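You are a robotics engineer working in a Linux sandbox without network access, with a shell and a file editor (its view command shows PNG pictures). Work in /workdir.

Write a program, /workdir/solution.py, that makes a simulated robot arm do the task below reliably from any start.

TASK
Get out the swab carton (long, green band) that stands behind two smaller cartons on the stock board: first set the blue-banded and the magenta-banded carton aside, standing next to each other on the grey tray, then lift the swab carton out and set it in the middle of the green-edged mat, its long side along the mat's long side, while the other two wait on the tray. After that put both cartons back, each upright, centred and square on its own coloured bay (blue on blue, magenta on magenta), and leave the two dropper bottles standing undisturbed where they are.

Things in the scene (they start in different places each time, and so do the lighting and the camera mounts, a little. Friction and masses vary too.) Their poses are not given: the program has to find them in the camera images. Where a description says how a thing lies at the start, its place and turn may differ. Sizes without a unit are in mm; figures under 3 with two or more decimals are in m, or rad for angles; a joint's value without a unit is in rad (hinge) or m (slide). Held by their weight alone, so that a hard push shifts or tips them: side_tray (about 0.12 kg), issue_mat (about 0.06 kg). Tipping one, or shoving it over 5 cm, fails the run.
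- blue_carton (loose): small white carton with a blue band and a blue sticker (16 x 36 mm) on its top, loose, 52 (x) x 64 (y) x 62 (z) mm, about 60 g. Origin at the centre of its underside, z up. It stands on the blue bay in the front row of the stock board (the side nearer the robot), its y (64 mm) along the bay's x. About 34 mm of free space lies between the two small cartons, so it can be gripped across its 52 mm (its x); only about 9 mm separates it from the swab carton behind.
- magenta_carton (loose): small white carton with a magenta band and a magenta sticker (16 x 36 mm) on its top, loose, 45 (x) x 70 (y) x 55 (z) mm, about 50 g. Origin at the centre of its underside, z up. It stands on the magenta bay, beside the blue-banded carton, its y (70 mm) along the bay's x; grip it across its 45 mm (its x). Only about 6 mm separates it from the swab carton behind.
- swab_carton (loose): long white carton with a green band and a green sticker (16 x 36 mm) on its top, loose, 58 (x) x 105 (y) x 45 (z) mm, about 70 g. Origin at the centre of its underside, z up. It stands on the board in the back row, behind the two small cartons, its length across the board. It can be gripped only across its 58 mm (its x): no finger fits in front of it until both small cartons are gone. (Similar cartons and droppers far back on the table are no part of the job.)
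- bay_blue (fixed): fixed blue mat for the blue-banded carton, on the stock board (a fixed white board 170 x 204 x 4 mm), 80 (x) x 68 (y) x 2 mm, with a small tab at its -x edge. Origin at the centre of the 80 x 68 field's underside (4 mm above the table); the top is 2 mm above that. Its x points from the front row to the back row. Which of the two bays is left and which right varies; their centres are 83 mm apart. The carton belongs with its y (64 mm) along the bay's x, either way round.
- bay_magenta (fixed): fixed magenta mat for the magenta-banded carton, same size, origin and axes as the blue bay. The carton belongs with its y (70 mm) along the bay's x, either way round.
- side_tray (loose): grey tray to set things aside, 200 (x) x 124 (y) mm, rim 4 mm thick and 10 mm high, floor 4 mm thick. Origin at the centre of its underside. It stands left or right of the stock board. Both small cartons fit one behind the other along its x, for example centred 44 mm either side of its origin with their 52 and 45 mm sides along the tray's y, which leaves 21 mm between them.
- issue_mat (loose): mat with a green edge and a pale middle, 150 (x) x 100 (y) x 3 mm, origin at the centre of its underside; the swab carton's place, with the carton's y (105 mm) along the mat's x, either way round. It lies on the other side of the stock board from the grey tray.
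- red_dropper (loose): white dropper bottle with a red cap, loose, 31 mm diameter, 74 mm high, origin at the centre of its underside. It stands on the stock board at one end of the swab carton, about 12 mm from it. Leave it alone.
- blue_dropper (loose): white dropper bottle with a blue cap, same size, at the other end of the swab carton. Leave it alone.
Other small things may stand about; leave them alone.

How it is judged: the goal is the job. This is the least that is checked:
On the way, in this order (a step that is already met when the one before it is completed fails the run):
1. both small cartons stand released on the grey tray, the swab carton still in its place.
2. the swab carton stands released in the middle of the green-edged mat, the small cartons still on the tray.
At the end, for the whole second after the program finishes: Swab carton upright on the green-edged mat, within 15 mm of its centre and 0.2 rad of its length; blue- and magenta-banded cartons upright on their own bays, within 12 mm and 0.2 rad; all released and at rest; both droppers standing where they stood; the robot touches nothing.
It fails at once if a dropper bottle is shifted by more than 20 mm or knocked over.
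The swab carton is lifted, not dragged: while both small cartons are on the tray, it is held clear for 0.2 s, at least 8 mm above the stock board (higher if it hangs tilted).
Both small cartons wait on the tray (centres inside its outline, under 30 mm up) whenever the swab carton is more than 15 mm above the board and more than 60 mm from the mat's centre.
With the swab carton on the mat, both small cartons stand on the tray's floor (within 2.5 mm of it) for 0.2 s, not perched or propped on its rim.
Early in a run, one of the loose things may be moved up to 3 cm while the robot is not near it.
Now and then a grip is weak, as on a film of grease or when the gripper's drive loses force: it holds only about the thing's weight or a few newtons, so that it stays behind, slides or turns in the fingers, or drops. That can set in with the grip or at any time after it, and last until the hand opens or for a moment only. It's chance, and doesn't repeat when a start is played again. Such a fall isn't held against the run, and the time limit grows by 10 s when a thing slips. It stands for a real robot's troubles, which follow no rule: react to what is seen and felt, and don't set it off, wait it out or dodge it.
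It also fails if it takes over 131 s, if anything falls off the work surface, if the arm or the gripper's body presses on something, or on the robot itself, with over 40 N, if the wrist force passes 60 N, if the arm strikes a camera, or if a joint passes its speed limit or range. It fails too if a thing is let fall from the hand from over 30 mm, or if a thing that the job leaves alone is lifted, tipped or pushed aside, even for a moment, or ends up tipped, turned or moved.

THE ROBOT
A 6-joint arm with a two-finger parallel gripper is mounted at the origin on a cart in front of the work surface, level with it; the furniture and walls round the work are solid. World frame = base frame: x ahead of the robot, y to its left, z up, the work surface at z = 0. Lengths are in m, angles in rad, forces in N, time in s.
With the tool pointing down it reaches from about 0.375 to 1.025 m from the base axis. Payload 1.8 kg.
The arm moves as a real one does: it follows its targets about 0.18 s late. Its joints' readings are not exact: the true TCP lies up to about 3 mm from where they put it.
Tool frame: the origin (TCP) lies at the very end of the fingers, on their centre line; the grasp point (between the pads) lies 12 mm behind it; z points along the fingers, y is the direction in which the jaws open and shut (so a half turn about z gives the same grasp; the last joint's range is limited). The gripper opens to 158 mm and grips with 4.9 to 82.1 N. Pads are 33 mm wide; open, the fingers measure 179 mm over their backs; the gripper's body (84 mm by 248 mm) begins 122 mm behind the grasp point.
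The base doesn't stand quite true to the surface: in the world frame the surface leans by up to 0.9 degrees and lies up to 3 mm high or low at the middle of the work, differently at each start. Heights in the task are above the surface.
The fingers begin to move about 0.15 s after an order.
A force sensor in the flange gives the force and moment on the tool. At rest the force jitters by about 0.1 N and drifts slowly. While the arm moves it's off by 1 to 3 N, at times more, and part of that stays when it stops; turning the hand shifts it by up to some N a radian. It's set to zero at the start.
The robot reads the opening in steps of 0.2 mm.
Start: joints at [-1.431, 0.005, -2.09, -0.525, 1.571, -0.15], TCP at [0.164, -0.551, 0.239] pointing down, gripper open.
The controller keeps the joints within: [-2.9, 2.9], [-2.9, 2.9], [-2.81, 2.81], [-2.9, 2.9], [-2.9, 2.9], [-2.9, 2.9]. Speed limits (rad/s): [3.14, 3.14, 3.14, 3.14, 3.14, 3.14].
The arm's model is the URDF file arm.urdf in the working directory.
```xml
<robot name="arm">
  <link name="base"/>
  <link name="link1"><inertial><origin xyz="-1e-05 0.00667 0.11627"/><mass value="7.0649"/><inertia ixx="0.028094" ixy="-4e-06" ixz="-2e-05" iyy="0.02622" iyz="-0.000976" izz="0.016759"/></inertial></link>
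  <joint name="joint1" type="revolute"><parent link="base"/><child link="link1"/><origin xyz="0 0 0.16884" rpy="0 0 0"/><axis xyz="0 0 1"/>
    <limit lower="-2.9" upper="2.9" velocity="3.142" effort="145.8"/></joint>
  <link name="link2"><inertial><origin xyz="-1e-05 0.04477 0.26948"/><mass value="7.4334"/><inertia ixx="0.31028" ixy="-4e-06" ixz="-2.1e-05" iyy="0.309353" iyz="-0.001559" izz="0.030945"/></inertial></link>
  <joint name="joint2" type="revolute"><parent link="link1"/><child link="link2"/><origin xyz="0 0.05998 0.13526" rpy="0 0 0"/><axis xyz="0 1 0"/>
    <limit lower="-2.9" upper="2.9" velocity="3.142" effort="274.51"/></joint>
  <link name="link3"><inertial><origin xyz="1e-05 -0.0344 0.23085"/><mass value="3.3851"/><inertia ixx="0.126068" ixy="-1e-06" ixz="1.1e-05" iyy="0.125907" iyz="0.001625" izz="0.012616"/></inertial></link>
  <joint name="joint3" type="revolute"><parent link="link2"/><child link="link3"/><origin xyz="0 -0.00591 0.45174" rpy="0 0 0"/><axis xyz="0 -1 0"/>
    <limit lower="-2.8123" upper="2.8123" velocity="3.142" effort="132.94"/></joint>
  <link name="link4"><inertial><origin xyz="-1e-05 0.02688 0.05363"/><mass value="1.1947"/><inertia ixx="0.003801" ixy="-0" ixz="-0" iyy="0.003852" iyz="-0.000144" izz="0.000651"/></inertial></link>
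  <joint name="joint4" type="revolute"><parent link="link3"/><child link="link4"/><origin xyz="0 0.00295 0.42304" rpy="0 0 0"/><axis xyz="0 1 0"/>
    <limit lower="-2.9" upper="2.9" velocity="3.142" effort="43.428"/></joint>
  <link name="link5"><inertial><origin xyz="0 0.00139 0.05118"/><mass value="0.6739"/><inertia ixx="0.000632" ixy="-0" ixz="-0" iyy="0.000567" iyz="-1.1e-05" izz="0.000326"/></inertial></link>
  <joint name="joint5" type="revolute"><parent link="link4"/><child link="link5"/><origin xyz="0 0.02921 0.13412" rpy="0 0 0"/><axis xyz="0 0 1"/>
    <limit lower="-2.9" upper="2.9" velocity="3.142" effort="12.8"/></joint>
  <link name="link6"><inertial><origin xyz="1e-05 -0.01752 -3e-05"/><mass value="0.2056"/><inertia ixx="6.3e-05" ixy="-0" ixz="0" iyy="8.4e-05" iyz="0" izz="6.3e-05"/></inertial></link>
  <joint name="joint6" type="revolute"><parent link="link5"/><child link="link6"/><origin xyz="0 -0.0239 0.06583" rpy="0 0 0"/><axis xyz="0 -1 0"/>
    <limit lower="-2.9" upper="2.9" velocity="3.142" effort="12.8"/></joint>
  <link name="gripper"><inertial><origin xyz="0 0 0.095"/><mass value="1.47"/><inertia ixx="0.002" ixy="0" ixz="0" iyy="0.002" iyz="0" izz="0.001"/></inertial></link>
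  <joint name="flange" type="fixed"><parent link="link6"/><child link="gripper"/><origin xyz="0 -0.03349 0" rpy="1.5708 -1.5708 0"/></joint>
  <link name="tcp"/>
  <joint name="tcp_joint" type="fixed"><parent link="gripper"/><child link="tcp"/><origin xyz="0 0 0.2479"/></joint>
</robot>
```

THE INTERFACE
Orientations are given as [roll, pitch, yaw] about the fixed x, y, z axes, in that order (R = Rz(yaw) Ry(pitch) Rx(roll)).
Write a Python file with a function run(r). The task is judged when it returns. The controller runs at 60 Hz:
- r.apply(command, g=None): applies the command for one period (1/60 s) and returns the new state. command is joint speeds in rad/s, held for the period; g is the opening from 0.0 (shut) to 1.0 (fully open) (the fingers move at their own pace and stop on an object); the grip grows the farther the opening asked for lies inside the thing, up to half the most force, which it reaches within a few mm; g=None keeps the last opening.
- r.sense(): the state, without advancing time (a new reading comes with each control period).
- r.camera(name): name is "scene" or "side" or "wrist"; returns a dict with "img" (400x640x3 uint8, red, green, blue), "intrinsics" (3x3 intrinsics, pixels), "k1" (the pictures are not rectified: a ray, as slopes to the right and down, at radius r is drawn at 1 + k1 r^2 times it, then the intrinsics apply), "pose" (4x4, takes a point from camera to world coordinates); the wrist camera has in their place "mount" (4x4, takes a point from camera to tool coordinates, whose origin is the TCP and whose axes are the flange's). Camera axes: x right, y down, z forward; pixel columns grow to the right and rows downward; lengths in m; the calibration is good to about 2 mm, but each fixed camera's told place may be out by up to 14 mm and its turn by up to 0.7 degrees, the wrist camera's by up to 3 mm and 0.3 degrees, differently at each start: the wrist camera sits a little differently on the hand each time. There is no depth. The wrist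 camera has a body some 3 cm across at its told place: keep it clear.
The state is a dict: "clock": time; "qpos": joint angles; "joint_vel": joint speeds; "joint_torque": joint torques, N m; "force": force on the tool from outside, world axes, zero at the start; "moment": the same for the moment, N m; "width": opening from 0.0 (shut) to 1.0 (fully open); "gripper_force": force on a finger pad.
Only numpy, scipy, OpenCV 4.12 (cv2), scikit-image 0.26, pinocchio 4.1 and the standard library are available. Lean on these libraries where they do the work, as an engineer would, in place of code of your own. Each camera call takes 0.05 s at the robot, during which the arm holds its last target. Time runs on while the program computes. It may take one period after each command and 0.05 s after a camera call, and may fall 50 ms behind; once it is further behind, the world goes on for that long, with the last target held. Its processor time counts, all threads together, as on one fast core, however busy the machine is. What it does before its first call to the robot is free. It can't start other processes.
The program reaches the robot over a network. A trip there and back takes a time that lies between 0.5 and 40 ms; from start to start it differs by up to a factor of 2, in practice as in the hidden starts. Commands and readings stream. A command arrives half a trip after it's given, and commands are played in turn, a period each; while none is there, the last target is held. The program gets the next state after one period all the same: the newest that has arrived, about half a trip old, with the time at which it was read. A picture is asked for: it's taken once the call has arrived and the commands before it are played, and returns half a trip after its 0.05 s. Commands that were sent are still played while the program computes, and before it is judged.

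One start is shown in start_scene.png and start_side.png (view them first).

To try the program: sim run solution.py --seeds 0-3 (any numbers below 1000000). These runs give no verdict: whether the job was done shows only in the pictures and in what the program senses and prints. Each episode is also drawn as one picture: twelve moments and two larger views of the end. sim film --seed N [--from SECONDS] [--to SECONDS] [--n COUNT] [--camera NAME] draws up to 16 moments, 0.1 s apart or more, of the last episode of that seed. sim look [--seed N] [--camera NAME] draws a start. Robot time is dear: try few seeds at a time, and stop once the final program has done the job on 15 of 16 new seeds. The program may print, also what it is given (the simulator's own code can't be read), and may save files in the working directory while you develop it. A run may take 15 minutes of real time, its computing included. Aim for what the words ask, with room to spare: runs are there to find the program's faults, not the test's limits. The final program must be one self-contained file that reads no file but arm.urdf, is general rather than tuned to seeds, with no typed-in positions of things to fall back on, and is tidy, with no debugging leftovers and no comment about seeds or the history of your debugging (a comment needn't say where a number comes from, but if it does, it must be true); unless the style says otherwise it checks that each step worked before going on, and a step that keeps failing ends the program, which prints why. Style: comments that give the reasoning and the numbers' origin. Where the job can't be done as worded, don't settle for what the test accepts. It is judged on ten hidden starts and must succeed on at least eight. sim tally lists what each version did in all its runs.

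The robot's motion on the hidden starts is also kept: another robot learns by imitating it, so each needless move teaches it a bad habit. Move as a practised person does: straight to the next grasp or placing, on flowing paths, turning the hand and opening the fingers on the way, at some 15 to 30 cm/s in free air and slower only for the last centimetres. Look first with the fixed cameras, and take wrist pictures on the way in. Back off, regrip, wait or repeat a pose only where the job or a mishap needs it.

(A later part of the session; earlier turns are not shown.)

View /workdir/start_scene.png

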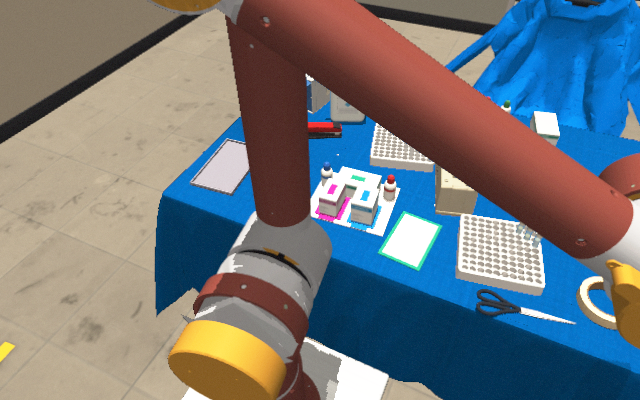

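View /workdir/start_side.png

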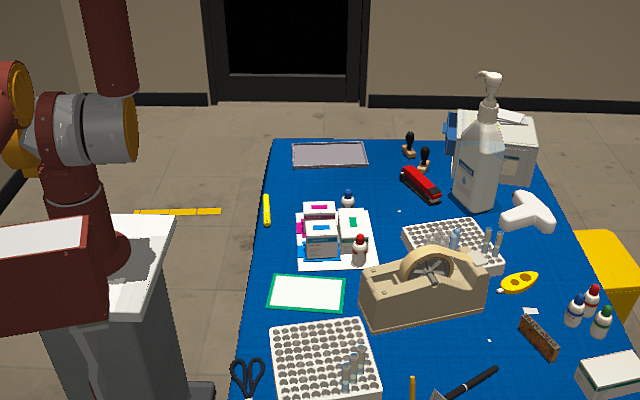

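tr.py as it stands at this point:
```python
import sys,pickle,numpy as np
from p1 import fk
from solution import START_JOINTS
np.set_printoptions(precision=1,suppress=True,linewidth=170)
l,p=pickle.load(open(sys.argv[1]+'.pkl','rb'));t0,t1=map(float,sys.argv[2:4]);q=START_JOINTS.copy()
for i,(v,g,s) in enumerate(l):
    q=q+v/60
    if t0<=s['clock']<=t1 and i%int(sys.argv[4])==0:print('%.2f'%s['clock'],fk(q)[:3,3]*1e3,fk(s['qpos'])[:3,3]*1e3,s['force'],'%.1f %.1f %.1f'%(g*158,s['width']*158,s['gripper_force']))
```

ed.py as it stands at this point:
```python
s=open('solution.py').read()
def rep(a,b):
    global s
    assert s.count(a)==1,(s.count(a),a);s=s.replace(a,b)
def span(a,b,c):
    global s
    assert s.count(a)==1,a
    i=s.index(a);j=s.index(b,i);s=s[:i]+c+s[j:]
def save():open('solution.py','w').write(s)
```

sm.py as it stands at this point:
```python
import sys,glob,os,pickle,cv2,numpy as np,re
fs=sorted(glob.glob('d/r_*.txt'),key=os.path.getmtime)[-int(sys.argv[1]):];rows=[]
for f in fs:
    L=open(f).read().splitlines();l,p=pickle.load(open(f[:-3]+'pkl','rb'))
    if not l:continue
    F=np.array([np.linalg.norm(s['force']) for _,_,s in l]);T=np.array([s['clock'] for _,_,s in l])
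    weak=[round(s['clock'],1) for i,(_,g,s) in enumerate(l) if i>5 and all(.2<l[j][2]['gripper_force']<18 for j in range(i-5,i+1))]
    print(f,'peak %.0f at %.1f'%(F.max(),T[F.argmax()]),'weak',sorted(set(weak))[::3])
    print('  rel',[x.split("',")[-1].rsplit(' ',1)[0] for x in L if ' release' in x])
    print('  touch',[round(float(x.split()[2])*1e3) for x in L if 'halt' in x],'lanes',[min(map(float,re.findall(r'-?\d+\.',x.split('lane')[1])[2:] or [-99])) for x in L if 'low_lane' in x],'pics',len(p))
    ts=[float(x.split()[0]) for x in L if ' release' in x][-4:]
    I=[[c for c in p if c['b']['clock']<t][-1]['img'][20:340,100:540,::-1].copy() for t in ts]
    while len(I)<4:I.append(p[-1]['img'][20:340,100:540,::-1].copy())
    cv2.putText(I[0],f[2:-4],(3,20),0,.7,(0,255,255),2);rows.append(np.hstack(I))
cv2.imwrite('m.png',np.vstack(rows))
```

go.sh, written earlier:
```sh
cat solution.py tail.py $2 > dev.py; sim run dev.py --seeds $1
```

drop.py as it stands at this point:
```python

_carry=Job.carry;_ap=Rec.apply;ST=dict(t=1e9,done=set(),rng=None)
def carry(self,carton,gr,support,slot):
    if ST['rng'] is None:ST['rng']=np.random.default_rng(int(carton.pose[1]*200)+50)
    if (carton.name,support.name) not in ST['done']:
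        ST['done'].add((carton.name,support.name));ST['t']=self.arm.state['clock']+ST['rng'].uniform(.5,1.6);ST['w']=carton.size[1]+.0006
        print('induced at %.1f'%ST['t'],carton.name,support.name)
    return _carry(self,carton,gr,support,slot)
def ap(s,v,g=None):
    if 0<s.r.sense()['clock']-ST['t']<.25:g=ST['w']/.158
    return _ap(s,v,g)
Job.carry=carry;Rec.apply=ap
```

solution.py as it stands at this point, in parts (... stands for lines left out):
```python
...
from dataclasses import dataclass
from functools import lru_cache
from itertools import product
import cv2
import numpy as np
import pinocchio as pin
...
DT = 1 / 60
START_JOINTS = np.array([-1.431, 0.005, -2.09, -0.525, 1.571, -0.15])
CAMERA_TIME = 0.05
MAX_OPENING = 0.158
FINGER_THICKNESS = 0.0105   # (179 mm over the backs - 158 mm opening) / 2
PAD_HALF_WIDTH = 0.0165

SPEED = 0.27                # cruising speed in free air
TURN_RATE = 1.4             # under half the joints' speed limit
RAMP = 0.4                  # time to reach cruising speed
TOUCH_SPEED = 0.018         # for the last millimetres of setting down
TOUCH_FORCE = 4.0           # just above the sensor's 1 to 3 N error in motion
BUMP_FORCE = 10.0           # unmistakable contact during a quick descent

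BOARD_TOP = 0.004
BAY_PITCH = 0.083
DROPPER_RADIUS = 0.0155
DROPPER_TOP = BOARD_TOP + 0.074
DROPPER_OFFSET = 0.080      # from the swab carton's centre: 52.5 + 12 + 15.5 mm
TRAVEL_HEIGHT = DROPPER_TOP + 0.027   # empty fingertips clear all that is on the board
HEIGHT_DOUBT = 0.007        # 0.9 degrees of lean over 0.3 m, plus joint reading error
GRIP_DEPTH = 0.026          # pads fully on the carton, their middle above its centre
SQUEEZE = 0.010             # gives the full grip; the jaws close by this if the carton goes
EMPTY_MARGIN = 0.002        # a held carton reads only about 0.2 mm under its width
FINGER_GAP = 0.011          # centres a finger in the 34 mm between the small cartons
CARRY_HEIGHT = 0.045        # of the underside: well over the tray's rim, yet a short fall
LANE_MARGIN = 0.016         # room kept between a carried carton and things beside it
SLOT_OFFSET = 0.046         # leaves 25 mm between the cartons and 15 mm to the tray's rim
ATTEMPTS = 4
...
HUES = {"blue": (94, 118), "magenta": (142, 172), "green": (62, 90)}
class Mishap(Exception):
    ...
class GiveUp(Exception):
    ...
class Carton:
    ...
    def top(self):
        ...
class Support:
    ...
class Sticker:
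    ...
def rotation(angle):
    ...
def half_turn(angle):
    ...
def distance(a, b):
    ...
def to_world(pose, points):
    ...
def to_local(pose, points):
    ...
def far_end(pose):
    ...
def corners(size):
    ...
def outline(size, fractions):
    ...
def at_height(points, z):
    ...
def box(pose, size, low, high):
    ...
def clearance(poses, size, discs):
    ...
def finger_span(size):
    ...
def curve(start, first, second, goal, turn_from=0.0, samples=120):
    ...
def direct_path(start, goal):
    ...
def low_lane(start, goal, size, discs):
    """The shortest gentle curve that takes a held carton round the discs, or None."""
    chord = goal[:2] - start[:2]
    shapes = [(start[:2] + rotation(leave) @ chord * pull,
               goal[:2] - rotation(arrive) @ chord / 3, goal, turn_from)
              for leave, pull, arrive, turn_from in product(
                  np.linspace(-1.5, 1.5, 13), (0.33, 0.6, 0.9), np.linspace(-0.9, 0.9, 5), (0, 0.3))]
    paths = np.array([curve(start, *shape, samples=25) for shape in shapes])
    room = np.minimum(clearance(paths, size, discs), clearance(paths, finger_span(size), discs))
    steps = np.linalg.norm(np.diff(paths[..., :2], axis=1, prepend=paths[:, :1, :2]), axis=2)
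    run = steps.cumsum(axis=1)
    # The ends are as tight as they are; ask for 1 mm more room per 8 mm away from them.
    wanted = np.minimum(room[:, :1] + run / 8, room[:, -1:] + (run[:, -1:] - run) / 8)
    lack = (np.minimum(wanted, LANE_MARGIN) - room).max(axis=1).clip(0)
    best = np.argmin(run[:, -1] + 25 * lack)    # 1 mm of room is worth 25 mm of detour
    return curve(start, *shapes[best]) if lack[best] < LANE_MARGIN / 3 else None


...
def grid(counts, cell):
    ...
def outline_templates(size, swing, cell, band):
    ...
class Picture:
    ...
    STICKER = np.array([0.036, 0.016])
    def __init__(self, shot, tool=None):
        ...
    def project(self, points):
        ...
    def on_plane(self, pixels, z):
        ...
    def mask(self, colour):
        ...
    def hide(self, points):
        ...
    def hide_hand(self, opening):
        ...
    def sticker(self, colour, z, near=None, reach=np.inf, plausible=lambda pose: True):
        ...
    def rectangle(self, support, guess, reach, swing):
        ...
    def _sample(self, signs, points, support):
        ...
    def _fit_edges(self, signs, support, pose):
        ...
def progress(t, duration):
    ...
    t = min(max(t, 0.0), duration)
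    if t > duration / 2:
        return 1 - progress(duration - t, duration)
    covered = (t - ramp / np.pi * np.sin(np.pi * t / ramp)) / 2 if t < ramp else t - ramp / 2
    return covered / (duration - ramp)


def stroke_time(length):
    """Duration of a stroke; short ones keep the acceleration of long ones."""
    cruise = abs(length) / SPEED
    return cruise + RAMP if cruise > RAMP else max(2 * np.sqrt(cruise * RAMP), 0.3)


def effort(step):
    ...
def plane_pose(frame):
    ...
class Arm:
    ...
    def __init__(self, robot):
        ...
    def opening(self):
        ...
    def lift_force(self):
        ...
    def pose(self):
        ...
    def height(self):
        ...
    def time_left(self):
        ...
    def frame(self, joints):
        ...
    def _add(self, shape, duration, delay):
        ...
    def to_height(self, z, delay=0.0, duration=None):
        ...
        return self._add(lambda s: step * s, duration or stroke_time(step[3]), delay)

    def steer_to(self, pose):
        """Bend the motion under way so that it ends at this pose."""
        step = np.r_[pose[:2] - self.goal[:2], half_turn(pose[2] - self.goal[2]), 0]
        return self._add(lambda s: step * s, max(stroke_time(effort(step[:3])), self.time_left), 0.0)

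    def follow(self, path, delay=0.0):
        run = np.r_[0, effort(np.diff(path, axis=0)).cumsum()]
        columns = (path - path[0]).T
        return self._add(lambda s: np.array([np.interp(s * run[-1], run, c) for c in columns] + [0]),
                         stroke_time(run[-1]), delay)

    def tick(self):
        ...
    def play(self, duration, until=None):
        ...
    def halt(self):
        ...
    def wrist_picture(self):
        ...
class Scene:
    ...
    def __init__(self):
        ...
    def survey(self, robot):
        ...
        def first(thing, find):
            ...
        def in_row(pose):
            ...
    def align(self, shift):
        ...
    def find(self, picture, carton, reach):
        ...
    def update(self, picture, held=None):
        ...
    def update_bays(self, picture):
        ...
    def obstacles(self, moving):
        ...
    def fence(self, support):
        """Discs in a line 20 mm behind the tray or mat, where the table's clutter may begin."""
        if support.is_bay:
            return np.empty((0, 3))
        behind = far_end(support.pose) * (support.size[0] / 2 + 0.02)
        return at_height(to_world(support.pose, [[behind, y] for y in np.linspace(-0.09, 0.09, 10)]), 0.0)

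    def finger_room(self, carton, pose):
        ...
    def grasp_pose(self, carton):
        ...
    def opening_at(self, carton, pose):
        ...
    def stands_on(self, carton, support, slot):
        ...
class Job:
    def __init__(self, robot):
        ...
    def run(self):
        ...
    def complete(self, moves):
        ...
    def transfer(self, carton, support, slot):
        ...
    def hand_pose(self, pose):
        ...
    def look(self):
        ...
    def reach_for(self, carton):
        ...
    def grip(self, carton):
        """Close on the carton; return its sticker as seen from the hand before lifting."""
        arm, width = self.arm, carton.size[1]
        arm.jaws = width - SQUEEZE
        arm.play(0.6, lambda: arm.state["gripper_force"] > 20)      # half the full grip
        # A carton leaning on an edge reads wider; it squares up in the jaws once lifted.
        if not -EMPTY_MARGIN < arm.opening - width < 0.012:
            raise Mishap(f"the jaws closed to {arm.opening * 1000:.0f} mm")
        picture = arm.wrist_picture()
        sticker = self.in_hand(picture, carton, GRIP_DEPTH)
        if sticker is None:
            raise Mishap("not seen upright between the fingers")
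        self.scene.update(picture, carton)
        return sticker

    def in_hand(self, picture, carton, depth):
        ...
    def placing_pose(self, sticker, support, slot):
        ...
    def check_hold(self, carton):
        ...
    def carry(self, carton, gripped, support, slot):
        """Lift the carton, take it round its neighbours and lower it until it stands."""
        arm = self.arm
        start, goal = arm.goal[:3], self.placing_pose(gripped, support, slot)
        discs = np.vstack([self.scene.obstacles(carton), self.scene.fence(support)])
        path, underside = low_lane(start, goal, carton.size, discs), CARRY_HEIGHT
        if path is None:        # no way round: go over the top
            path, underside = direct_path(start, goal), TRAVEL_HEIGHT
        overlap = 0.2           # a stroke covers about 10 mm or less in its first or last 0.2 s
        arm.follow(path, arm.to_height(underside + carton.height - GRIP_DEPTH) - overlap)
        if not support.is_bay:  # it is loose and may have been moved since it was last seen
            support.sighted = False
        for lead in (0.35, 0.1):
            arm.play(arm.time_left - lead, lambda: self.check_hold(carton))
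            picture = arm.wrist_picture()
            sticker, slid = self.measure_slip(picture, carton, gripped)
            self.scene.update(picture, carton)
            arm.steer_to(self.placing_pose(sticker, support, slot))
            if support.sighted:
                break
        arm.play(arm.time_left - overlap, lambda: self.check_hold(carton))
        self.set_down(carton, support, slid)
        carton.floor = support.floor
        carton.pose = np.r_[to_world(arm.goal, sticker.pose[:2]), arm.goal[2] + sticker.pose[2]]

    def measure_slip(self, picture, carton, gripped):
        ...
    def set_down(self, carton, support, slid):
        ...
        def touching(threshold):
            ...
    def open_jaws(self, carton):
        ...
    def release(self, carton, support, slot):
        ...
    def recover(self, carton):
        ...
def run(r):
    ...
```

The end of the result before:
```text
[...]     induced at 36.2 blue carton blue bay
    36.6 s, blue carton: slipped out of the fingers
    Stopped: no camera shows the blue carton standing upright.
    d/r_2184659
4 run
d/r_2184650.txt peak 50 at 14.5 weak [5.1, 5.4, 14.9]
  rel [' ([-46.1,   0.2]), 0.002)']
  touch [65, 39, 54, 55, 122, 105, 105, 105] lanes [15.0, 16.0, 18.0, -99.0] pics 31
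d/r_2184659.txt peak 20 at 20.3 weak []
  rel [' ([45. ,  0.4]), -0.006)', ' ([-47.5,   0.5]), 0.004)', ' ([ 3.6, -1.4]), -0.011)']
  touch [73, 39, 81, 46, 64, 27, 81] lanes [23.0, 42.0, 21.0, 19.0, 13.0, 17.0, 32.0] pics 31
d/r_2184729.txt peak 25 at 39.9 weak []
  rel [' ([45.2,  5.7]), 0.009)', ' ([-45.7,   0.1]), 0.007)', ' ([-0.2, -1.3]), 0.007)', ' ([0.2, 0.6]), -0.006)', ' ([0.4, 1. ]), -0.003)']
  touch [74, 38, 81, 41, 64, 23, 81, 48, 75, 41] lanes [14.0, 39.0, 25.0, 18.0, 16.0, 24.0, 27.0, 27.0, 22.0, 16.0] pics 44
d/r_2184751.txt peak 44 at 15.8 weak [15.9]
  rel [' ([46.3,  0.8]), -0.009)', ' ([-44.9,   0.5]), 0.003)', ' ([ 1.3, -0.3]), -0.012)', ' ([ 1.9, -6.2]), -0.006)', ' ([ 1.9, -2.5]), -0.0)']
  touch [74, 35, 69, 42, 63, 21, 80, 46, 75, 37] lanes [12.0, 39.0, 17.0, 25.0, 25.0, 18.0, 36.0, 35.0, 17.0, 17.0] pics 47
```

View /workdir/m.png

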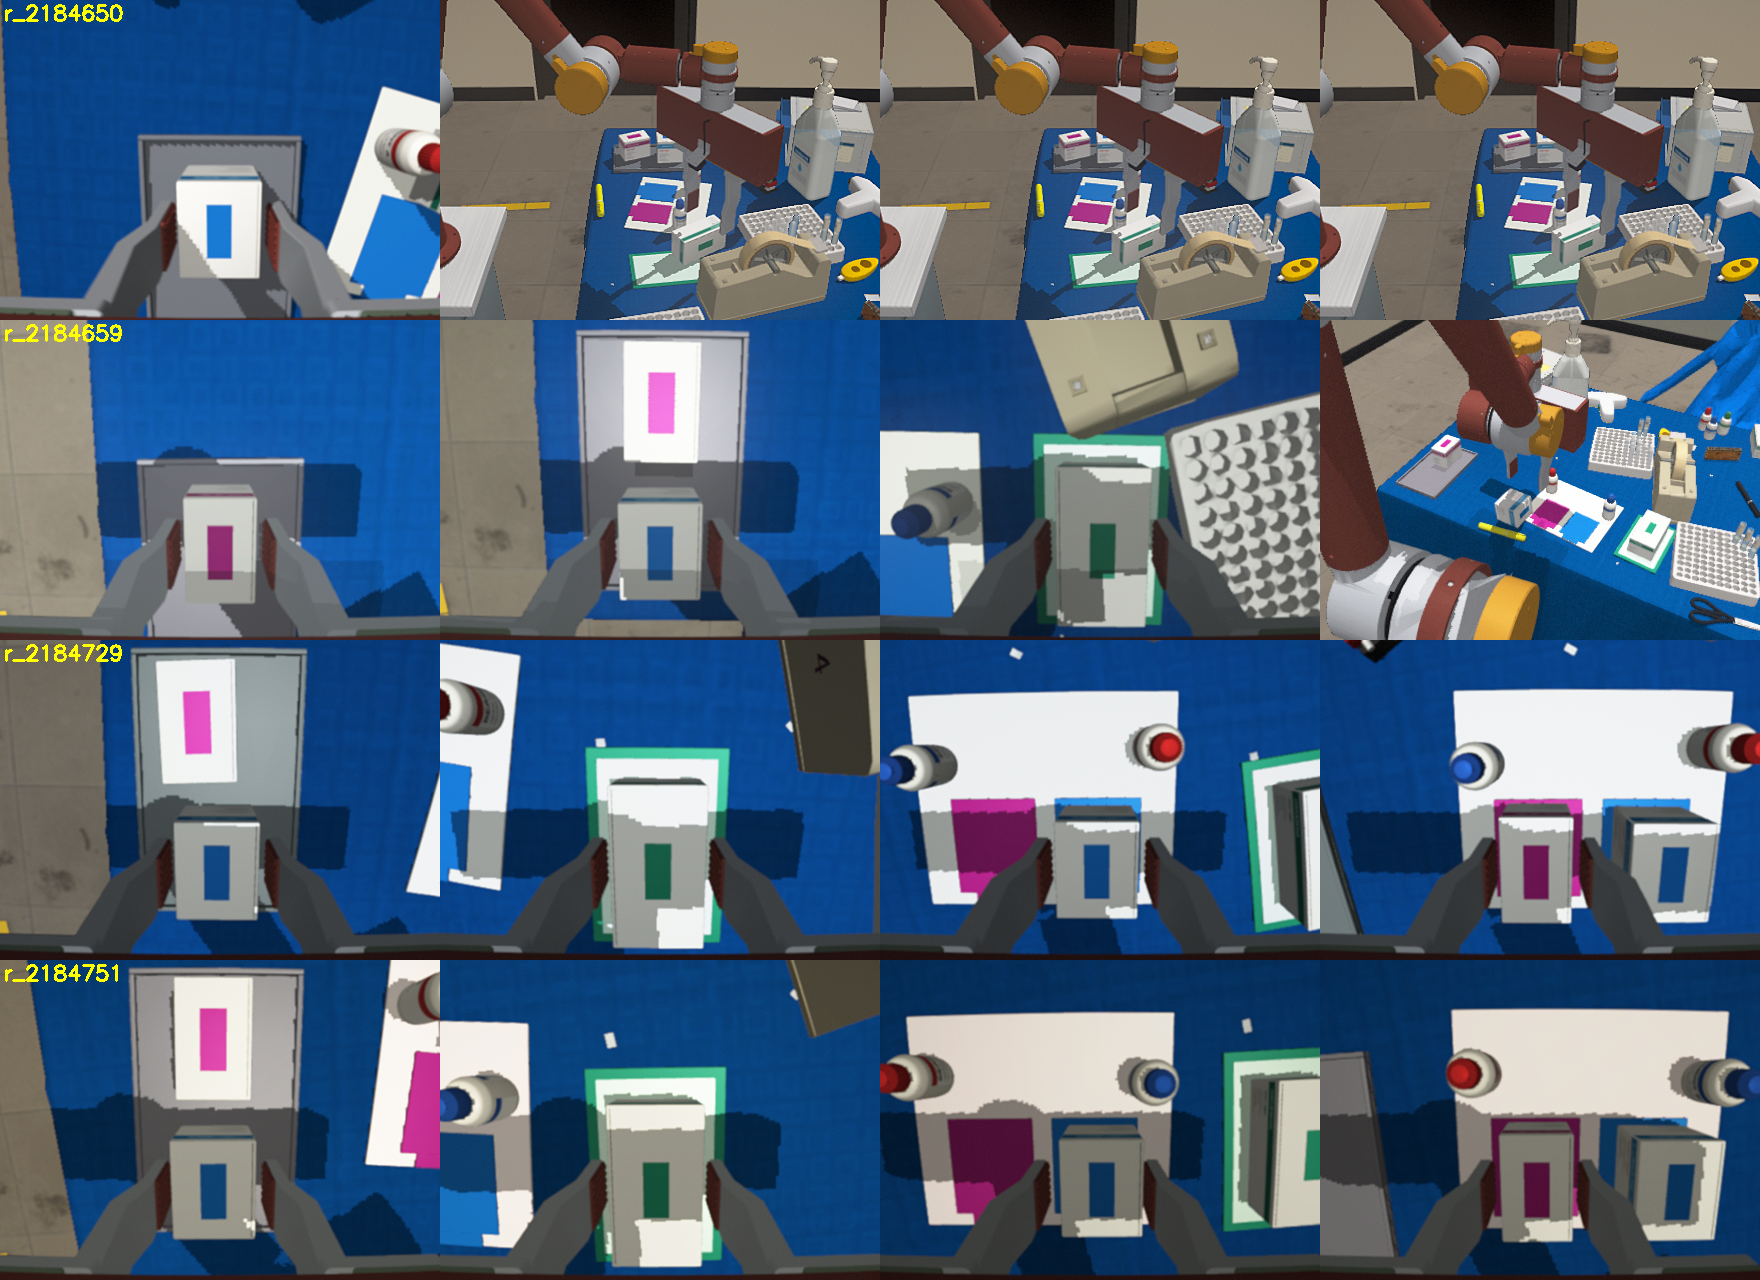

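```bash
cd /workdir; grep -E "^(3[6-9]|40)\." d/r_2184751.txt | grep -E "in_hand|halt|'blue'|bay"; python3 tr.py d/r_2184751 38 40.5 6; cat > t6.py <<'E'
from solution import *
import time
rng=np.random.default_rng(0);S=Scene();bad={};N=150;L={}
for i in range(N):
    U=rng.uniform;b=np.array([U(.47,.54),U(.06,.22),U(-.2,.2)])
    S.mat.pose=np.array([U(.44,.51),min(U(-.12,.01),b[1]-.16),U(-.2,.2)]);S.tray.pose=np.array([U(.47,.57),max(U(.37,.47),b[1]+.18),U(-.2,.2)])
    n,f=(S.blue,S.magenta)[::rng.choice([1,-1])]
    n.pose=np.r_[to_world(b,[0,.0415]),b[2]];f.pose=np.r_[to_world(b,[0,-.0415]),b[2]];S.swab.pose=np.r_[to_world(b,[.07,0]),b[2]+np.pi/2]
    S.droppers=to_world(S.swab.pose,[[.08,0],[-.08,0]]);sl=lambda x:np.r_[to_world(S.tray.pose,[x,0]),S.tray.pose[2]]
    for k,(c,g,s) in enumerate([(n,sl(.046),S.tray),(f,sl(-.046),S.tray),(S.swab,S.mat.pose,S.mat),(f,f.pose,S.bays[f]),(n,n.pose,S.bays[n])]):
        D=np.vstack([S.obstacles(c),S.fence(s)]);t=time.time();p=low_lane(c.pose,g,c.size,D);t=time.time()-t
        if p is None:bad[k]=bad.get(k,0)+1
        else:L.setdefault(k,[]).append((np.linalg.norm(np.diff(p[:,:2],axis=0),axis=1).sum()/distance(c.pose,g),clearance(p,c.size,D[:2]).min()*1e3,p[:,0].min(),t))
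        c.pose=g
print(bad)
for k in L:print(k,np.percentile(L[k],[0,50,100],axis=0).T.round(2).tolist())
E
python3 t6.py
```

```text
36.51 sticker ('blue', (([ 0.4563,  0.3028, -0.063 ]), ([34.9747, 14.6147]))) 0ms
36.51 rectangle ('magenta bay', ([ 0.4974,  0.2275, -0.131 ])) 3ms
37.64 sticker ('blue', (([ 0.4564,  0.3068, -0.0524]), ([35.1364, 15.006 ]))) 1ms
37.64 in_hand (([-0.0001,  0.003 ,  0.0089]), ([35.1364, 15.006 ])) 4ms
37.64 rectangle ('magenta bay', ([ 0.4971,  0.2274, -0.1275])) 5ms
38.72 sticker ('blue', (([ 0.4709,  0.2241, -0.0915]), ([35.1824, 15.0182]))) 1ms
38.72 in_hand (([0.0001, 0.0031, 0.0084]), ([35.1824, 15.0182])) 4ms
38.72 rectangle ('magenta bay', None) 1ms
39.62 halt 0.045646196050862065 0ms
39.90 sticker ('blue', (([ 0.4876,  0.1387, -0.1336]), ([35.3728, 15.1238]))) 0ms
39.90 rectangle ('magenta bay', None) 0ms
40.22 release ('blue carton', 'blue bay', ([ 1.9, -6.2]), -0.006) 67ms
38.07 [456.4 302.3  77. ] [451.6 301.   49.5] [-0.4 -1.1 -3.5] 42.0 53.8 39.3
38.17 [457.5 296.3  81. ] [452.3 301.   63.2] [-0.1 -3.  -0. ] 42.0 53.8 39.3
38.27 [460.4 280.7  81. ] [454.1 298.7  73.2] [ 0.1 -0.7 -1.3] 42.0 53.8 39.3
38.37 [464.8 256.9  81. ] [458.9 289.7  78.6] [ 1.   0.2 -0.9] 42.0 53.8 39.3
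38.47 [469.7 230.4  81. ] [464.2 271.5  81.1] [-0.1 -0.2  0.4] 42.0 53.8 39.3
38.57 [474.7 204.   81. ] [466.7 246.9  79.8] [ 0.4 -2.4 -0.9] 42.0 53.8 39.3
38.67 [479.5 177.9  81. ] [470.5 221.   79.2] [ 0.8 -1.2 -3. ] 42.0 53.8 39.3
38.82 [483.4 156.8  81. ] [477.  186.8  79.4] [ 0.4 -1.5 -1.5] 42.0 53.8 39.3
38.92 [485.4 145.1  80.7] [480.3 168.2  79.5] [ 0.4 -1.9 -1.4] 42.0 53.8 39.3
39.02 [485.9 142.1  74.2] [483.1 153.5  79.5] [ 0.2 -2.3 -1.1] 42.0 53.8 39.3
39.12 [485.9 142.   60.2] [486.4 145.4  79.2] [-0.7 -3.2 -0.5] 42.0 53.8 39.3
39.22 [485.9 142.   49.7] [488.6 142.9  71.3] [ 1.4 -2.1 -1.3] 42.0 53.8 39.3
39.32 [485.9 142.   46.9] [486.1 141.9  58.3] [-0.3 -1.1 -4.2] 42.0 53.8 39.3
39.42 [485.9 142.   45.1] [485.9 141.6  51.1] [ 1.2 -1.5 -2.3] 42.0 53.8 39.3
39.52 [485.9 142.   43.3] [486.6 141.7  47.9] [ 0.5 -2.1 -1.4] 42.0 53.8 39.3
39.62 [485.9 142.   41.5] [486.8 141.8  45.6] [-3.4 -2.7  6.9] 42.0 53.6 39.2
39.72 [485.9 142.   45.6] [488.7 142.1  45.5] [-3.4 -3.1 11. ] 68.0 53.6 39.1
39.82 [485.9 142.   45.6] [487.4 142.2  44.4] [ 1.6 -0.5 -0.9] 68.0 60.1 0.0
39.97 [485.9 142.   46.2] [486.5 141.8  44.2] [ 0.6 -1.9 -1.2] 68.0 67.7 0.0
40.07 [485.9 142.   53.1] [485.2 141.9  44.1] [ 0.6 -1.5 -2. ] 68.0 68.1 0.0
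40.17 [485.9 142.   69.4] [483.6 141.4  47.1] [ 1.5 -1.7 -2.3] 68.0 68.1 0.0
40.27 [486.  142.2  88.7] [480.5 141.   56.2] [-0.4 -2.7 -2.4] 68.0 68.1 0.0
40.37 [487.  146.3 101.5] [481.7 141.3  73.2] [ 1.  -2.3 -0.9] 68.0 68.1 0.0
40.47 [490.4 159.3 105. ] [484.5 141.7  89.7] [-0.3 -3.7  1.2] 67.0 68.1 0.0
{2: 17}
0 [[1.0, 1.03, 1.25], [15.14, 19.8, 21.5], [0.45, 0.5, 0.54], [0.04, 0.05, 0.06]]
1 [[1.0, 1.0, 1.05], [17.17, 19.98, 21.5], [0.42, 0.46, 0.52], [0.04, 0.05, 0.06]]
3 [[1.0, 1.0, 1.04], [15.91, 19.98, 21.5], [0.42, 0.46, 0.52], [0.03, 0.04, 0.06]]
4 [[1.0, 1.01, 1.25], [15.83, 18.08, 21.5], [0.45, 0.5, 0.55], [0.03, 0.04, 0.05]]
2 [[1.07, 1.23, 1.47], [2.51, 7.58, 8.79], [0.43, 0.46, 0.5], [0.04, 0.05, 0.07]]
```

```bash
cd /workdir; python3 - <<'E'
from ed import *
rep("np.linspace(-0.09, 0.09, 10)]), 0.0)","across]), 0.0)")
rep("        return at_height(to_world(support.pose, [[behind","        across = np.linspace(-0.5, 0.5, 8) * support.size[1]\n        return at_height(to_world(support.pose, [[behind")
rep("np.linspace(-1.5, 1.5, 13), (0.33, 0.6, 0.9), np.linspace(-0.9, 0.9, 5), (0, 0.3))]","np.linspace(-1.75, 1.75, 15), (0.33, 0.6, 0.9), np.linspace(-1, 1, 5), (0, 0.3))]")
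rep("reads wider; it squares up in the jaws once lifted.","reads up to a centimetre wider.")
rep("SPEED = 0.27                # cruising speed in free air\n","SPEED = 0.27                # cruising speed of the empty hand\nCARRY_SPEED = 0.19          # gentler with a load: the cartons are tall for their width\n")
rep("def stroke_time(length):","def stroke_time(length, speed=SPEED):");rep("abs(length) / SPEED","abs(length) / speed")
rep("def follow(self, path, delay=0.0):","def follow(self, path, delay=0.0, speed=SPEED):");rep("stroke_time(run[-1]), delay","stroke_time(run[-1], speed), delay")
rep("GRIP_DEPTH) - overlap)","GRIP_DEPTH) - overlap, CARRY_SPEED)")
save()
E
sed -i 's/if p is None:bad\[k\]=bad.get(k,0)+1/if p is None:bad[k]=bad.get(k,0)+1;print(to_local(b,g[:2]).round(3),round(g[2]-b[2],2),clearance(g,c.size,D).round(3))/' t6.py; python3 t6.py
```

```text
[ 0.028 -0.16 ] -0.06 0.035
[-0.009 -0.252] 0.0 0.042
[ 0.013 -0.171] -0.17 0.042
[ 0.057 -0.154] 0.31 0.019
[ 0.025 -0.158] -0.02 0.031
[ 0.063 -0.197] 0.1 0.042
[-0.027 -0.266] -0.11 0.042
[-0.074 -0.242] -0.07 0.042
[ 0.05 -0.17] 0.17 0.038
[-0.028 -0.257] 0.07 0.042
{2: 10}
0 [[1.0, 1.03, 1.26], [15.14, 19.8, 21.5], [0.45, 0.5, 0.54], [0.05, 0.06, 0.07]]
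1 [[1.0, 1.0, 1.06], [19.98, 20.86, 21.5], [0.42, 0.46, 0.52], [0.05, 0.06, 0.07]]
2 [[1.05, 1.21, 1.48], [5.87, 7.68, 8.78], [0.43, 0.46, 0.5], [0.05, 0.06, 0.08]]
3 [[1.0, 1.0, 1.04], [15.91, 19.98, 21.5], [0.42, 0.46, 0.52], [0.04, 0.05, 0.07]]
4 [[1.0, 1.02, 1.26], [15.57, 17.91, 21.5], [0.45, 0.5, 0.55], [0.04, 0.05, 0.07]]
```

```bash
cd /workdir; python3 - <<'E'
from ed import *
span("    shapes = [(start","    paths = np.array",'''    # Leave along the chord, or in steps of 22.5 degrees from the carton's own axes,
    # which includes drawing it squarely out of a gap.
    leaves = [rotation(start[2] + k * np.pi / 8)[:, 0] * np.hypot(*chord) for k in range(16)]
    leaves = [chord] + [leave for leave in leaves if leave @ chord > -0.3 * chord @ chord]
    shapes = [(start[:2] + leave * pull, goal[:2] - rotation(arrive) @ chord / 3, goal, turn_from)
              for leave, pull, arrive, turn_from in product(
                  leaves, (0.33, 0.6, 0.9), np.linspace(-1.1, 1.1, 5), (0, 0.25, 0.5))]
''')
rep("1 mm more room per 8 mm","1 mm more room per 12 mm");rep("run / 8,","run / 12,");rep("- run) / 8)","- run) / 12)")
save()
E
python3 t6.py; sed -n '/^class Scene/,$p' solution.py
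```

```text
[ 0.028 -0.16 ] -0.06 0.035
[ 0.057 -0.154] 0.31 0.019
[ 0.025 -0.158] -0.02 0.031
[ 0.05 -0.17] 0.17 0.038
{2: 4}
0 [[1.0, 1.03, 1.26], [12.31, 19.96, 21.5], [0.45, 0.5, 0.54], [0.05, 0.06, 0.08]]
1 [[1.0, 1.01, 1.05], [17.34, 21.39, 21.5], [0.42, 0.46, 0.52], [0.05, 0.06, 0.08]]
2 [[1.07, 1.18, 1.5], [5.19, 6.7, 8.29], [0.42, 0.46, 0.5], [0.05, 0.06, 0.09]]
3 [[1.0, 1.0, 1.05], [15.43, 19.98, 21.5], [0.42, 0.46, 0.52], [0.04, 0.06, 0.07]]
4 [[1.0, 1.02, 1.25], [15.8, 17.87, 21.5], [0.45, 0.5, 0.55], [0.04, 0.05, 0.07]]
class Scene:
    """The latest known pose of everything that matters to the job."""

    def __init__(self):
        self.blue = Carton("blue carton", "blue", (0.064, 0.052), 0.062, 0.006)
        self.magenta = Carton("magenta carton", "magenta", (0.070, 0.045), 0.055, 0.006)
        self.swab = Carton("swab carton", "green", (0.105, 0.058), 0.045, BOARD_TOP)
        self.cartons = [self.magenta, self.blue, self.swab]
        self.tray = Support("tray", "grey", (0.200, 0.124), 0.004, (0.0, 0.010))
        self.mat = Support("mat", "green", (0.150, 0.100), 0.003, (0.003,))
        self.bays = {c: Support(c.colour + " bay", c.colour, (0.080, 0.068), 0.006, (0.006,), is_bay=True)
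                     for c in (self.blue, self.magenta)}
        self.supports = [self.tray, self.mat, *self.bays.values()]
        self.droppers = None
        self.aligned = False
        self.bay_slant = np.inf

    def survey(self, robot):
        """Rough layout from the side camera; the scene camera fills in what that misses."""
        pictures = [Picture(robot.camera(name)) for name in ("side", "scene")]

        def first(thing, find):
            for picture in pictures:
                found = find(picture)
                if found is not None:
                    return found
            raise GiveUp(f"neither fixed camera shows the {thing.name}")

        # Magenta comes first, being unique; the others stand on the same 0.2 m board.
        # A blue cap seen aslant has a sticker's size, but lies out of line with the row.
        def in_row(pose):
            return (abs(to_local(self.magenta.pose, pose[:2])[0]) < 0.04
                    and abs(half_turn(pose[2] - self.magenta.pose[2])) < 0.6)

        for carton, plausible in zip(self.cartons, (lambda pose: True, in_row, lambda pose: True)):
            carton.pose = first(carton, lambda p: p.sticker(
                carton.colour, carton.top, self.magenta.pose, 0.15, plausible)).pose
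        front = (self.blue.pose[:2] + self.magenta.pose[:2]) / 2
        across = self.blue.pose[:2] - self.magenta.pose[:2]
        board = np.r_[front, np.arctan2(across[1], across[0]) + np.pi / 2]
        for carton, bay in self.bays.items():
            bay.pose = np.r_[carton.pose[:2], board[2]]
        self.mat.pose = first(self.mat, lambda p: p.rectangle(self.mat, board, 0.42, np.pi / 2))
        # The tray is sought in a 0.4 m square that adjoins the board opposite the mat.
        side = -np.sign(to_local(board, self.mat.pose[:2])[1])
        beside = np.r_[to_world(board, [0, 0.32 * side]), board[2]]
        self.tray.pose = first(self.tray, lambda p: p.rectangle(self.tray, beside, 0.2, np.pi / 2))
        self.droppers = to_world(self.swab.pose, [[DROPPER_OFFSET, 0], [-DROPPER_OFFSET, 0]])

    def align(self, shift):
        """Take the fixed camera's error, common to the whole rough layout, out of it."""
        self.droppers += shift
        for thing in self.cartons + self.supports:
            thing.pose[:2] += shift
        self.aligned = True

    def find(self, picture, carton, reach):
        """The carton's sticker within reach of its last place, the droppers' caps excepted."""
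        return picture.sticker(carton.colour, carton.top, carton.pose, reach,
                               lambda pose: min(distance(pose, d) for d in self.droppers) > 0.03)

    def update(self, picture, held=None):
        """Refresh poses from a wrist picture; return the cartons seen standing."""
        reach = 0.06    # a thing may be moved 30 mm, and the fixed cameras err by up to as much
        stickers = {c: self.find(picture, c, reach) for c in self.cartons if c is not held}
        seen = [c for c in stickers if stickers[c]]
        if seen and not self.aligned:   # the median disregards a carton that has been moved
            self.align(np.median([stickers[c].pose[:2] - c.pose[:2] for c in seen], axis=0))
        for carton, sticker in stickers.items():
            if sticker:
                carton.pose = sticker.pose
            picture.hide(box(carton.pose, np.add(carton.size, 0.004), carton.floor, carton.top))
        for dropper in self.droppers:
            picture.hide(box(np.r_[dropper, 0], [2 * DROPPER_RADIUS] * 2, BOARD_TOP, DROPPER_TOP))
        for support in (self.tray, self.mat):
            pose = picture.rectangle(support, support.pose, reach, 0.3)
            if pose is not None:
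                support.pose, support.sighted = pose, True
        self.update_bays(picture)
        return seen

    def update_bays(self, picture):
        """Fit the magenta bay; the blue one, easily confused with the cloth, follows from it."""
        magenta, blue = self.bays[self.magenta], self.bays[self.blue]
        # A slanting view turns doubt in height into error in place, so steep views prevail.
        slant = max(distance(magenta.pose, picture.pose[:2, 3]), 0.12)
        if slant > self.bay_slant:
            return
        pose = picture.rectangle(magenta, magenta.pose, 0.04, 0.18)
        if pose is not None:
            side = np.sign(to_local(magenta.pose, blue.pose[:2])[1])
            magenta.pose, blue.pose = pose, np.r_[to_world(pose, [0, side * BAY_PITCH]), pose[2]]
            magenta.sighted = blue.sighted = True
            self.bay_slant = slant

    def obstacles(self, moving):
        """Discs (x, y, radius) for the droppers and the outlines of the other cartons."""
        # The droppers' places are inferred from the swab carton's, hence 3 mm extra.
        discs = [at_height(self.droppers, DROPPER_RADIUS + 0.003)]
        for carton in self.cartons:
            if carton is not moving:
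                points = outline(carton.size, np.arange(4) / 4).reshape(-1, 2)
                discs.append(at_height(to_world(carton.pose, points), 0.0))
        return np.vstack(discs)

    def fence(self, support):
        """Discs in a line 20 mm behind the tray or mat, where the table's clutter may begin."""
        if support.is_bay:
            return np.empty((0, 3))
        behind = far_end(support.pose) * (support.size[0] / 2 + 0.02)
        across = np.linspace(-0.5, 0.5, 8) * support.size[1]
        return at_height(to_world(support.pose, [[behind, y] for y in across]), 0.0)

    def finger_room(self, carton, pose):
        return clearance(pose, finger_span(carton.size), self.obstacles(carton))

    def grasp_pose(self, carton):
        """The carton's middle, or a little way along it if it has landed close to something."""
        poses = [np.r_[to_world(carton.pose, [along, 0]), carton.pose[2]]
                 for along in (0, 0.008, -0.008, 0.016, -0.016)]
        return max(poses, key=lambda pose: min(self.finger_room(carton, pose), 0.008)
                   - distance(pose, carton.pose) / 4)

    def opening_at(self, carton, pose):
        """The opening that shares the free space evenly between both sides of each finger."""
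        return carton.size[1] + 2 * np.clip(self.finger_room(carton, pose) / 2, 0.004, FINGER_GAP)

    def stands_on(self, carton, support, slot):
        if not support.sighted:
            return False
        if support is self.tray:    # in its own half, every corner 3 mm clear of the 4 mm rim
            base = to_local(support.pose, to_world(carton.pose, corners(carton.size)))
            return (np.all(base[:, 0] * slot > 0)
                    and np.all(np.abs(base) < np.array(support.size) / 2 - 0.007))
        # About half of the 12 mm and 0.2 rad allowed; the rest is for measuring error.
        return (distance(carton.pose, support.pose) < 0.007
                and abs(half_turn(carton.pose[2] - support.pose[2])) < 0.1)


# ---------------------------------------------------------------- the job

class Job:
    def __init__(self, robot):
        self.robot = robot
        self.scene = Scene()
        self.arm = Arm(robot)

    def run(self):
        scene = self.scene
        scene.survey(self.robot)
        # The carton nearer the tray leaves first and returns last, so neither has to pass
        # over the other. It takes the slot at the back, which leaves the front lane free.
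        near, far = sorted(scene.bays, key=lambda c: distance(c.pose, scene.tray.pose))
        back = SLOT_OFFSET * far_end(scene.tray.pose)
        self.complete([(near, scene.tray, back), (far, scene.tray, -back)])
        self.complete([(scene.swab, scene.mat, 0.0)])
        self.complete([(far, scene.bays[far], 0.0), (near, scene.bays[near], 0.0)])
        self.arm.play(self.arm.time_left)

    def complete(self, moves):
        """Do one stage of the job, and put right whatever a later move has disturbed."""
        for _ in range(ATTEMPTS):
            for carton, support, slot in moves:
                if not self.scene.stands_on(carton, support, slot):
                    self.transfer(carton, support, slot)
            if all(self.scene.stands_on(*move) for move in moves):
                return
        raise GiveUp("the cartons do not stay where they are put")

    def transfer(self, carton, support, slot):
        for _ in range(ATTEMPTS):
            try:
                self.reach_for(carton)
                sticker = self.grip(carton)
                self.carry(carton, sticker, support, slot)
                self.release(carton, support, slot)
                return
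            except Mishap as mishap:
                print(f"{self.arm.state['clock']:.1f} s, {carton.name}: {mishap}")
                if self.recover(carton) and self.scene.stands_on(carton, support, slot):
                    return
        raise GiveUp(f"{ATTEMPTS} tries did not get the {carton.name} onto the {support.name}")

    def hand_pose(self, pose):
        """Of the two hand yaws for a pose: little turning, and the last joint near mid-range."""
        now, outward = self.arm.goal[2], np.arctan2(pose[1], pose[0])
        yaws = outward + half_turn(pose[2] - outward) + np.pi * np.arange(-1, 2)
        return np.r_[pose[:2], min(yaws, key=lambda y: abs(y - now) + 2 * abs(y - outward))]

    def look(self):
        return self.scene.update(self.arm.wrist_picture())

    def reach_for(self, carton):
        """Sweep over to the carton and down around it, aiming by a picture on the way in."""
        arm, scene = self.arm, self.scene
        duration = arm.follow(direct_path(arm.goal[:3], self.hand_pose(carton.pose)))
        if arm.goal[3] > TRAVEL_HEIGHT:     # stay high for the first half, over the clutter
            sink = max(duration / 2, stroke_time(arm.goal[3] - TRAVEL_HEIGHT))
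            arm.to_height(TRAVEL_HEIGHT, max(duration - sink, 0), sink)
        arm.play(min(0.2, arm.time_left))   # the fingers first leave the last carton behind
        arm.jaws = scene.opening_at(carton, carton.pose)
        if not scene.aligned:               # correct the rough layout while there is way to go
            arm.play(arm.time_left - 0.7)
            self.look()
            arm.steer_to(carton.pose)
        # Within 20 mm, the sticker shows between the fingers. A moved carton may be
        # behind one of them; it comes into view as the hand arrives, or as the jaws widen.
        arm.play(arm.time_left + 0.1, lambda: distance(arm.pose, carton.pose) < 0.02)
        if carton not in self.look():
            arm.jaws += 0.05
            arm.play(0.4)
            if carton not in self.look():
                raise Mishap("not seen where it was expected")
        grasp = scene.grasp_pose(carton)
        arm.jaws = scene.opening_at(carton, grasp)
        arm.steer_to(grasp)
        # The first 0.25 s of the descent stay above the cartons, so it can overlap the aiming.
        arm.play(arm.time_left - 0.25)
        arm.to_height(carton.top - GRIP_DEPTH)
        free = arm.lift_force
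        if arm.play(arm.time_left + 0.05, lambda: arm.lift_force - free > BUMP_FORCE):
            raise Mishap("a finger met something on the way down")

    def grip(self, carton):
        """Close on the carton; return its sticker as seen from the hand before lifting."""
        arm, width = self.arm, carton.size[1]
        arm.jaws = width - SQUEEZE
        arm.play(0.6, lambda: arm.state["gripper_force"] > 20)      # half the full grip
        # A carton leaning on an edge reads up to a centimetre wider.
        if not -EMPTY_MARGIN < arm.opening - width < 0.012:
            raise Mishap(f"the jaws closed to {arm.opening * 1000:.0f} mm")
        picture = arm.wrist_picture()
        sticker = self.in_hand(picture, carton, GRIP_DEPTH)
        if sticker is None:
            raise Mishap("not seen upright between the fingers")
        self.scene.update(picture, carton)
        return sticker

    def in_hand(self, picture, carton, depth):
        """The held carton's sticker, taken to be depth above the fingertips, in the hand's frame."""
        hand, top = plane_pose(picture.tool), picture.tool[2, 3] + depth
        sticker = picture.sticker(carton.colour, top, hand, 0.04)
        if sticker is None:
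            return None
        picture.hide(box(sticker.pose, np.add(carton.size, 0.006), top - carton.height, top))
        carton.pose = sticker.pose
        return Sticker(np.r_[to_local(hand, sticker.pose[:2]), half_turn(sticker.pose[2] - hand[2])],
                       sticker.size)

    def placing_pose(self, sticker, support, slot):
        """The hand pose that puts the carton, as it sits in the fingers, on its place."""
        pose = self.hand_pose(np.r_[to_world(support.pose, [slot, 0]), support.pose[2] - sticker.pose[2]])
        return np.r_[to_world(pose, -sticker.pose[:2]), pose[2]]

    def check_hold(self, carton):
        if self.arm.opening < carton.size[1] - EMPTY_MARGIN:
            carton.pose = self.arm.pose
            carton.floor = BOARD_TOP    # it has landed on something 0 to 6 mm high
            raise Mishap("slipped out of the fingers")

    def carry(self, carton, gripped, support, slot):
        """Lift the carton, take it round its neighbours and lower it until it stands."""
        arm = self.arm
        start, goal = arm.goal[:3], self.placing_pose(gripped, support, slot)
        discs = np.vstack([self.scene.obstacles(carton), self.scene.fence(support)])
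        path, underside = low_lane(start, goal, carton.size, discs), CARRY_HEIGHT
        if path is None:        # no way round: go over the top
            path, underside = direct_path(start, goal), TRAVEL_HEIGHT
        overlap = 0.2           # a stroke covers about 10 mm or less in its first or last 0.2 s
        arm.follow(path, arm.to_height(underside + carton.height - GRIP_DEPTH) - overlap, CARRY_SPEED)
        if not support.is_bay:  # it is loose and may have been moved since it was last seen
            support.sighted = False
        for lead in (0.35, 0.1):
            arm.play(arm.time_left - lead, lambda: self.check_hold(carton))
            picture = arm.wrist_picture()
            sticker, slid = self.measure_slip(picture, carton, gripped)
            self.scene.update(picture, carton)
            arm.steer_to(self.placing_pose(sticker, support, slot))
            if support.sighted:
                break
        arm.play(arm.time_left - overlap, lambda: self.check_hold(carton))
        self.set_down(carton, support, slid)
        carton.floor = support.floor
        carton.pose = np.r_[to_world(arm.goal, sticker.pose[:2]), arm.goal[2] + sticker.pose[2]]

    def measure_slip(self, picture, carton, gripped):
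        """The sticker in the hand now, and how much lower the carton may hang than when gripped.

        A carton that has slid down is farther from the camera, so its sticker looks
        narrower; one that has tilted between the pads shows a changed sticker length.
        """
        sticker = self.in_hand(picture, carton, GRIP_DEPTH)
        if sticker is None:                 # tilted past recognition: feel the whole way down
            return gripped, CARRY_HEIGHT
        shrink = gripped.size / sticker.size - 1
        if np.abs(shrink).max() < 0.025:    # changing light alone makes about 1 %
            return sticker, 0.0
        span = picture.pose[2, 3] - picture.tool[2, 3] - GRIP_DEPTH
        slid = np.clip(span * shrink[1], 0, GRIP_DEPTH)
        return self.in_hand(picture, carton, GRIP_DEPTH - slid) or sticker, slid + HEIGHT_DOUBT

    def set_down(self, carton, support, slid):
        """A quick stroke to just above the likely contact flows into a slow one until it is felt."""
        arm = self.arm
        contact = support.floor + carton.height - GRIP_DEPTH
        lowest = contact - 1.5 * HEIGHT_DOUBT
        creep = min(contact + slid + HEIGHT_DOUBT, arm.goal[3]) - lowest
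        quick = arm.to_height(lowest + creep)
        arm.to_height(lowest, quick - 0.3, creep / TOUCH_SPEED + RAMP)
        forces = [arm.lift_force]

        def touching(threshold):
            self.check_hold(carton)
            forces.append(arm.lift_force)
            return forces[-1] - np.median(forces) > threshold

        if (arm.play(quick, lambda: touching(BUMP_FORCE))
                or arm.play(arm.time_left + 0.2, lambda: touching(TOUCH_FORCE))):
            arm.halt()

    def open_jaws(self, carton):
        arm = self.arm
        # At most 8 mm a side, which keeps the fingers within the mat's outline.
        arm.jaws = min(self.scene.opening_at(carton, arm.goal[:3]), carton.size[1] + 0.016)
        arm.play(0.6, lambda: arm.opening > arm.jaws - 0.005)

    def release(self, carton, support, slot):
        """Let go, see that the carton stands on its place, and rise clear of it."""
        arm = self.arm
        self.open_jaws(carton)
        if carton not in self.look() or not self.scene.stands_on(carton, support, slot):
            raise Mishap(f"does not stand properly on the {support.name}")
        arm.play(arm.to_height(TRAVEL_HEIGHT), lambda: arm.target[3] > DROPPER_TOP)

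    def recover(self, carton):
        """Free the hand, rise and find the carton; return whether the wrist camera saw it."""
        arm = self.arm
        arm.halt()
        if arm.opening > arm.jaws + SQUEEZE - EMPTY_MARGIN:     # still gripping
            self.open_jaws(carton)
        arm.play(arm.to_height(max(TRAVEL_HEIGHT, arm.goal[3])) - 0.2)
        arm.jaws = carton.size[1] + 2 * FINGER_GAP
        arm.play(0.35)
        picture = arm.wrist_picture()
        sticker = self.scene.find(picture, carton, 0.25)
        for name in ("side", "scene"):      # a finger may hide it from the wrist camera
            sticker = sticker or self.scene.find(Picture(self.robot.camera(name)), carton, 0.25)
        if sticker is None:
            raise GiveUp(f"no camera shows the {carton.name} standing upright")
        carton.pose = sticker.pose
        return carton in self.scene.update(picture)


def run(r):
    try:
        Job(r).run()
        print("Done: the swab carton is on the mat and both small cartons are on their bays.")
    except GiveUp as reason:
        print(f"Stopped: {reason}.")
```

```bash
cd /workdir; python3 - <<'E'
from ed import *
rep("quick = arm.to_height(lowest + creep)","quick = arm.to_height(lowest + creep, duration=stroke_time(arm.goal[3] - lowest, CARRY_SPEED))")
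rep('''        for name in ("side", "scene"):      # a finger may hide it from the wrist camera
''','''        if sticker is None:                 # a finger may be hiding it
            arm.jaws = MAX_OPENING
            arm.play(0.5)
            picture = arm.wrist_picture()
            sticker = self.scene.find(picture, carton, 0.25)
        for name in ("side", "scene"):
''')
rep("err by up to as much","err by about as much")
save()
E
sed "s/-ST\['t'\]<.25/-ST['t']<(.05,.067,.034,.084,.05)[len(ST['done'])-1]/" drop.py > slide.py; sh go.sh 11,14 slide.py | grep -v drawn; python3 sm.py 2; grep -h in_hand $(ls -t d/*.txt | head -2)
```

```text
seed 11: ran (27.99 s, 0.39 s of it while the program computed)
  peaks (forces smoothed over 0.04 s; joint_speed as a share of its limit): {'wrist_N': 22.36, 'joint_speed': 0.43}
  printed:
    induced at 5.6 blue carton tray
    induced at 12.2 magenta carton tray
    induced at 18.0 swab carton mat
    induced at 25.1 magenta carton magenta bay
    25.4 s, magenta carton: slipped out of the fingers
    Stopped: no camera shows the magenta carton standing upright.
    d/r_2189764
seed 14: ran (29.25 s, 0.38 s of it while the program computed)
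  peaks (forces smoothed over 0.04 s; joint_speed as a share of its limit): {'wrist_N': 11.95, 'joint_speed': 0.31}
  printed:
    induced at 5.6 blue carton tray
    induced at 10.7 magenta carton tray
    induced at 18.7 swab carton mat
    induced at 26.4 magenta carton magenta bay
    26.7 s, magenta carton: slipped out of the fingers
    Stopped: no camera shows the magenta carton standing upright.
    d/r_2189785
2 run
d/r_2189764.txt peak 41 at 13.2 weak []
  rel [' ([-45.4,   0.3]), -0.003)', ' ([45.2,  0.9]), 0.015)', ' ([1. , 1.1]), -0.002)']
  touch [46, 47, 25, 72] lanes [16.0, 19.0, -99.0, 29.0] pics 21
d/r_2189785.txt peak 14 at 13.9 weak [12.4, 12.7, 13.0, 13.3, 13.6, 25.9, 26.2, 26.5]
  rel [' ([43.5, -0.2]), 0.006)', ' ([-46.4,   0.2]), 0.001)', ' ([ 1.1, -0.8]), -0.005)']
  touch [47, 41, 22, 74] lanes [17.0, 16.0, 14.0, 35.0] pics 21
4.73 in_hand (([-0.0012, -0.0012,  0.0014]), ([35.0053, 15.3695])) 5ms
6.23 in_hand (([ 0.0006, -0.0013, -0.0085]), ([34.2764, 14.9966])) 4ms
10.18 in_hand (([-0.001 , -0.0013, -0.0002]), ([35.0957, 15.2944])) 4ms
12.04 in_hand (([ 0.0032, -0.0016, -0.0026]), ([33.5665, 14.6323])) 4ms
12.04 in_hand (([-0.0001, -0.0015, -0.0026]), ([35.0855, 15.2944])) 2ms
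17.49 in_hand (([ 0.0007, -0.0012,  0.0039]), ([35.1748, 15.2608])) 3ms
20.35 in_hand (([ 0.0011, -0.0013,  0.0016]), ([34.9772, 15.1371])) 3ms
25.56 in_hand (([-0.0006, -0.0012,  0.0041]), ([35.2704, 15.3469])) 4ms
4.83 in_hand (([-0.0008, -0.0019, -0.0057]), ([34.1705, 14.7369])) 4ms
6.16 in_hand (([ 0.0012, -0.0019, -0.001 ]), ([33.3293, 14.3554])) 4ms
6.16 in_hand (([-0.0008, -0.0018, -0.001 ]), ([34.2149, 14.7369])) 4ms
10.72 in_hand (([-0.0003, -0.0013, -0.    ]), ([34.0993, 14.4883])) 4ms
12.47 in_hand (([-0.0003, -0.0018, -0.0071]), ([34.0526, 14.7433])) 5ms
16.62 in_hand (([ 0.0015, -0.0012,  0.0017]), ([34.2925, 14.2859])) 4ms
19.03 in_hand (([ 0.0019, -0.002 , -0.0051]), ([34.209, 14.542])) 4ms
24.27 in_hand (([-0.0002, -0.0014, -0.0035]), ([33.8922, 14.509 ])) 4ms
```

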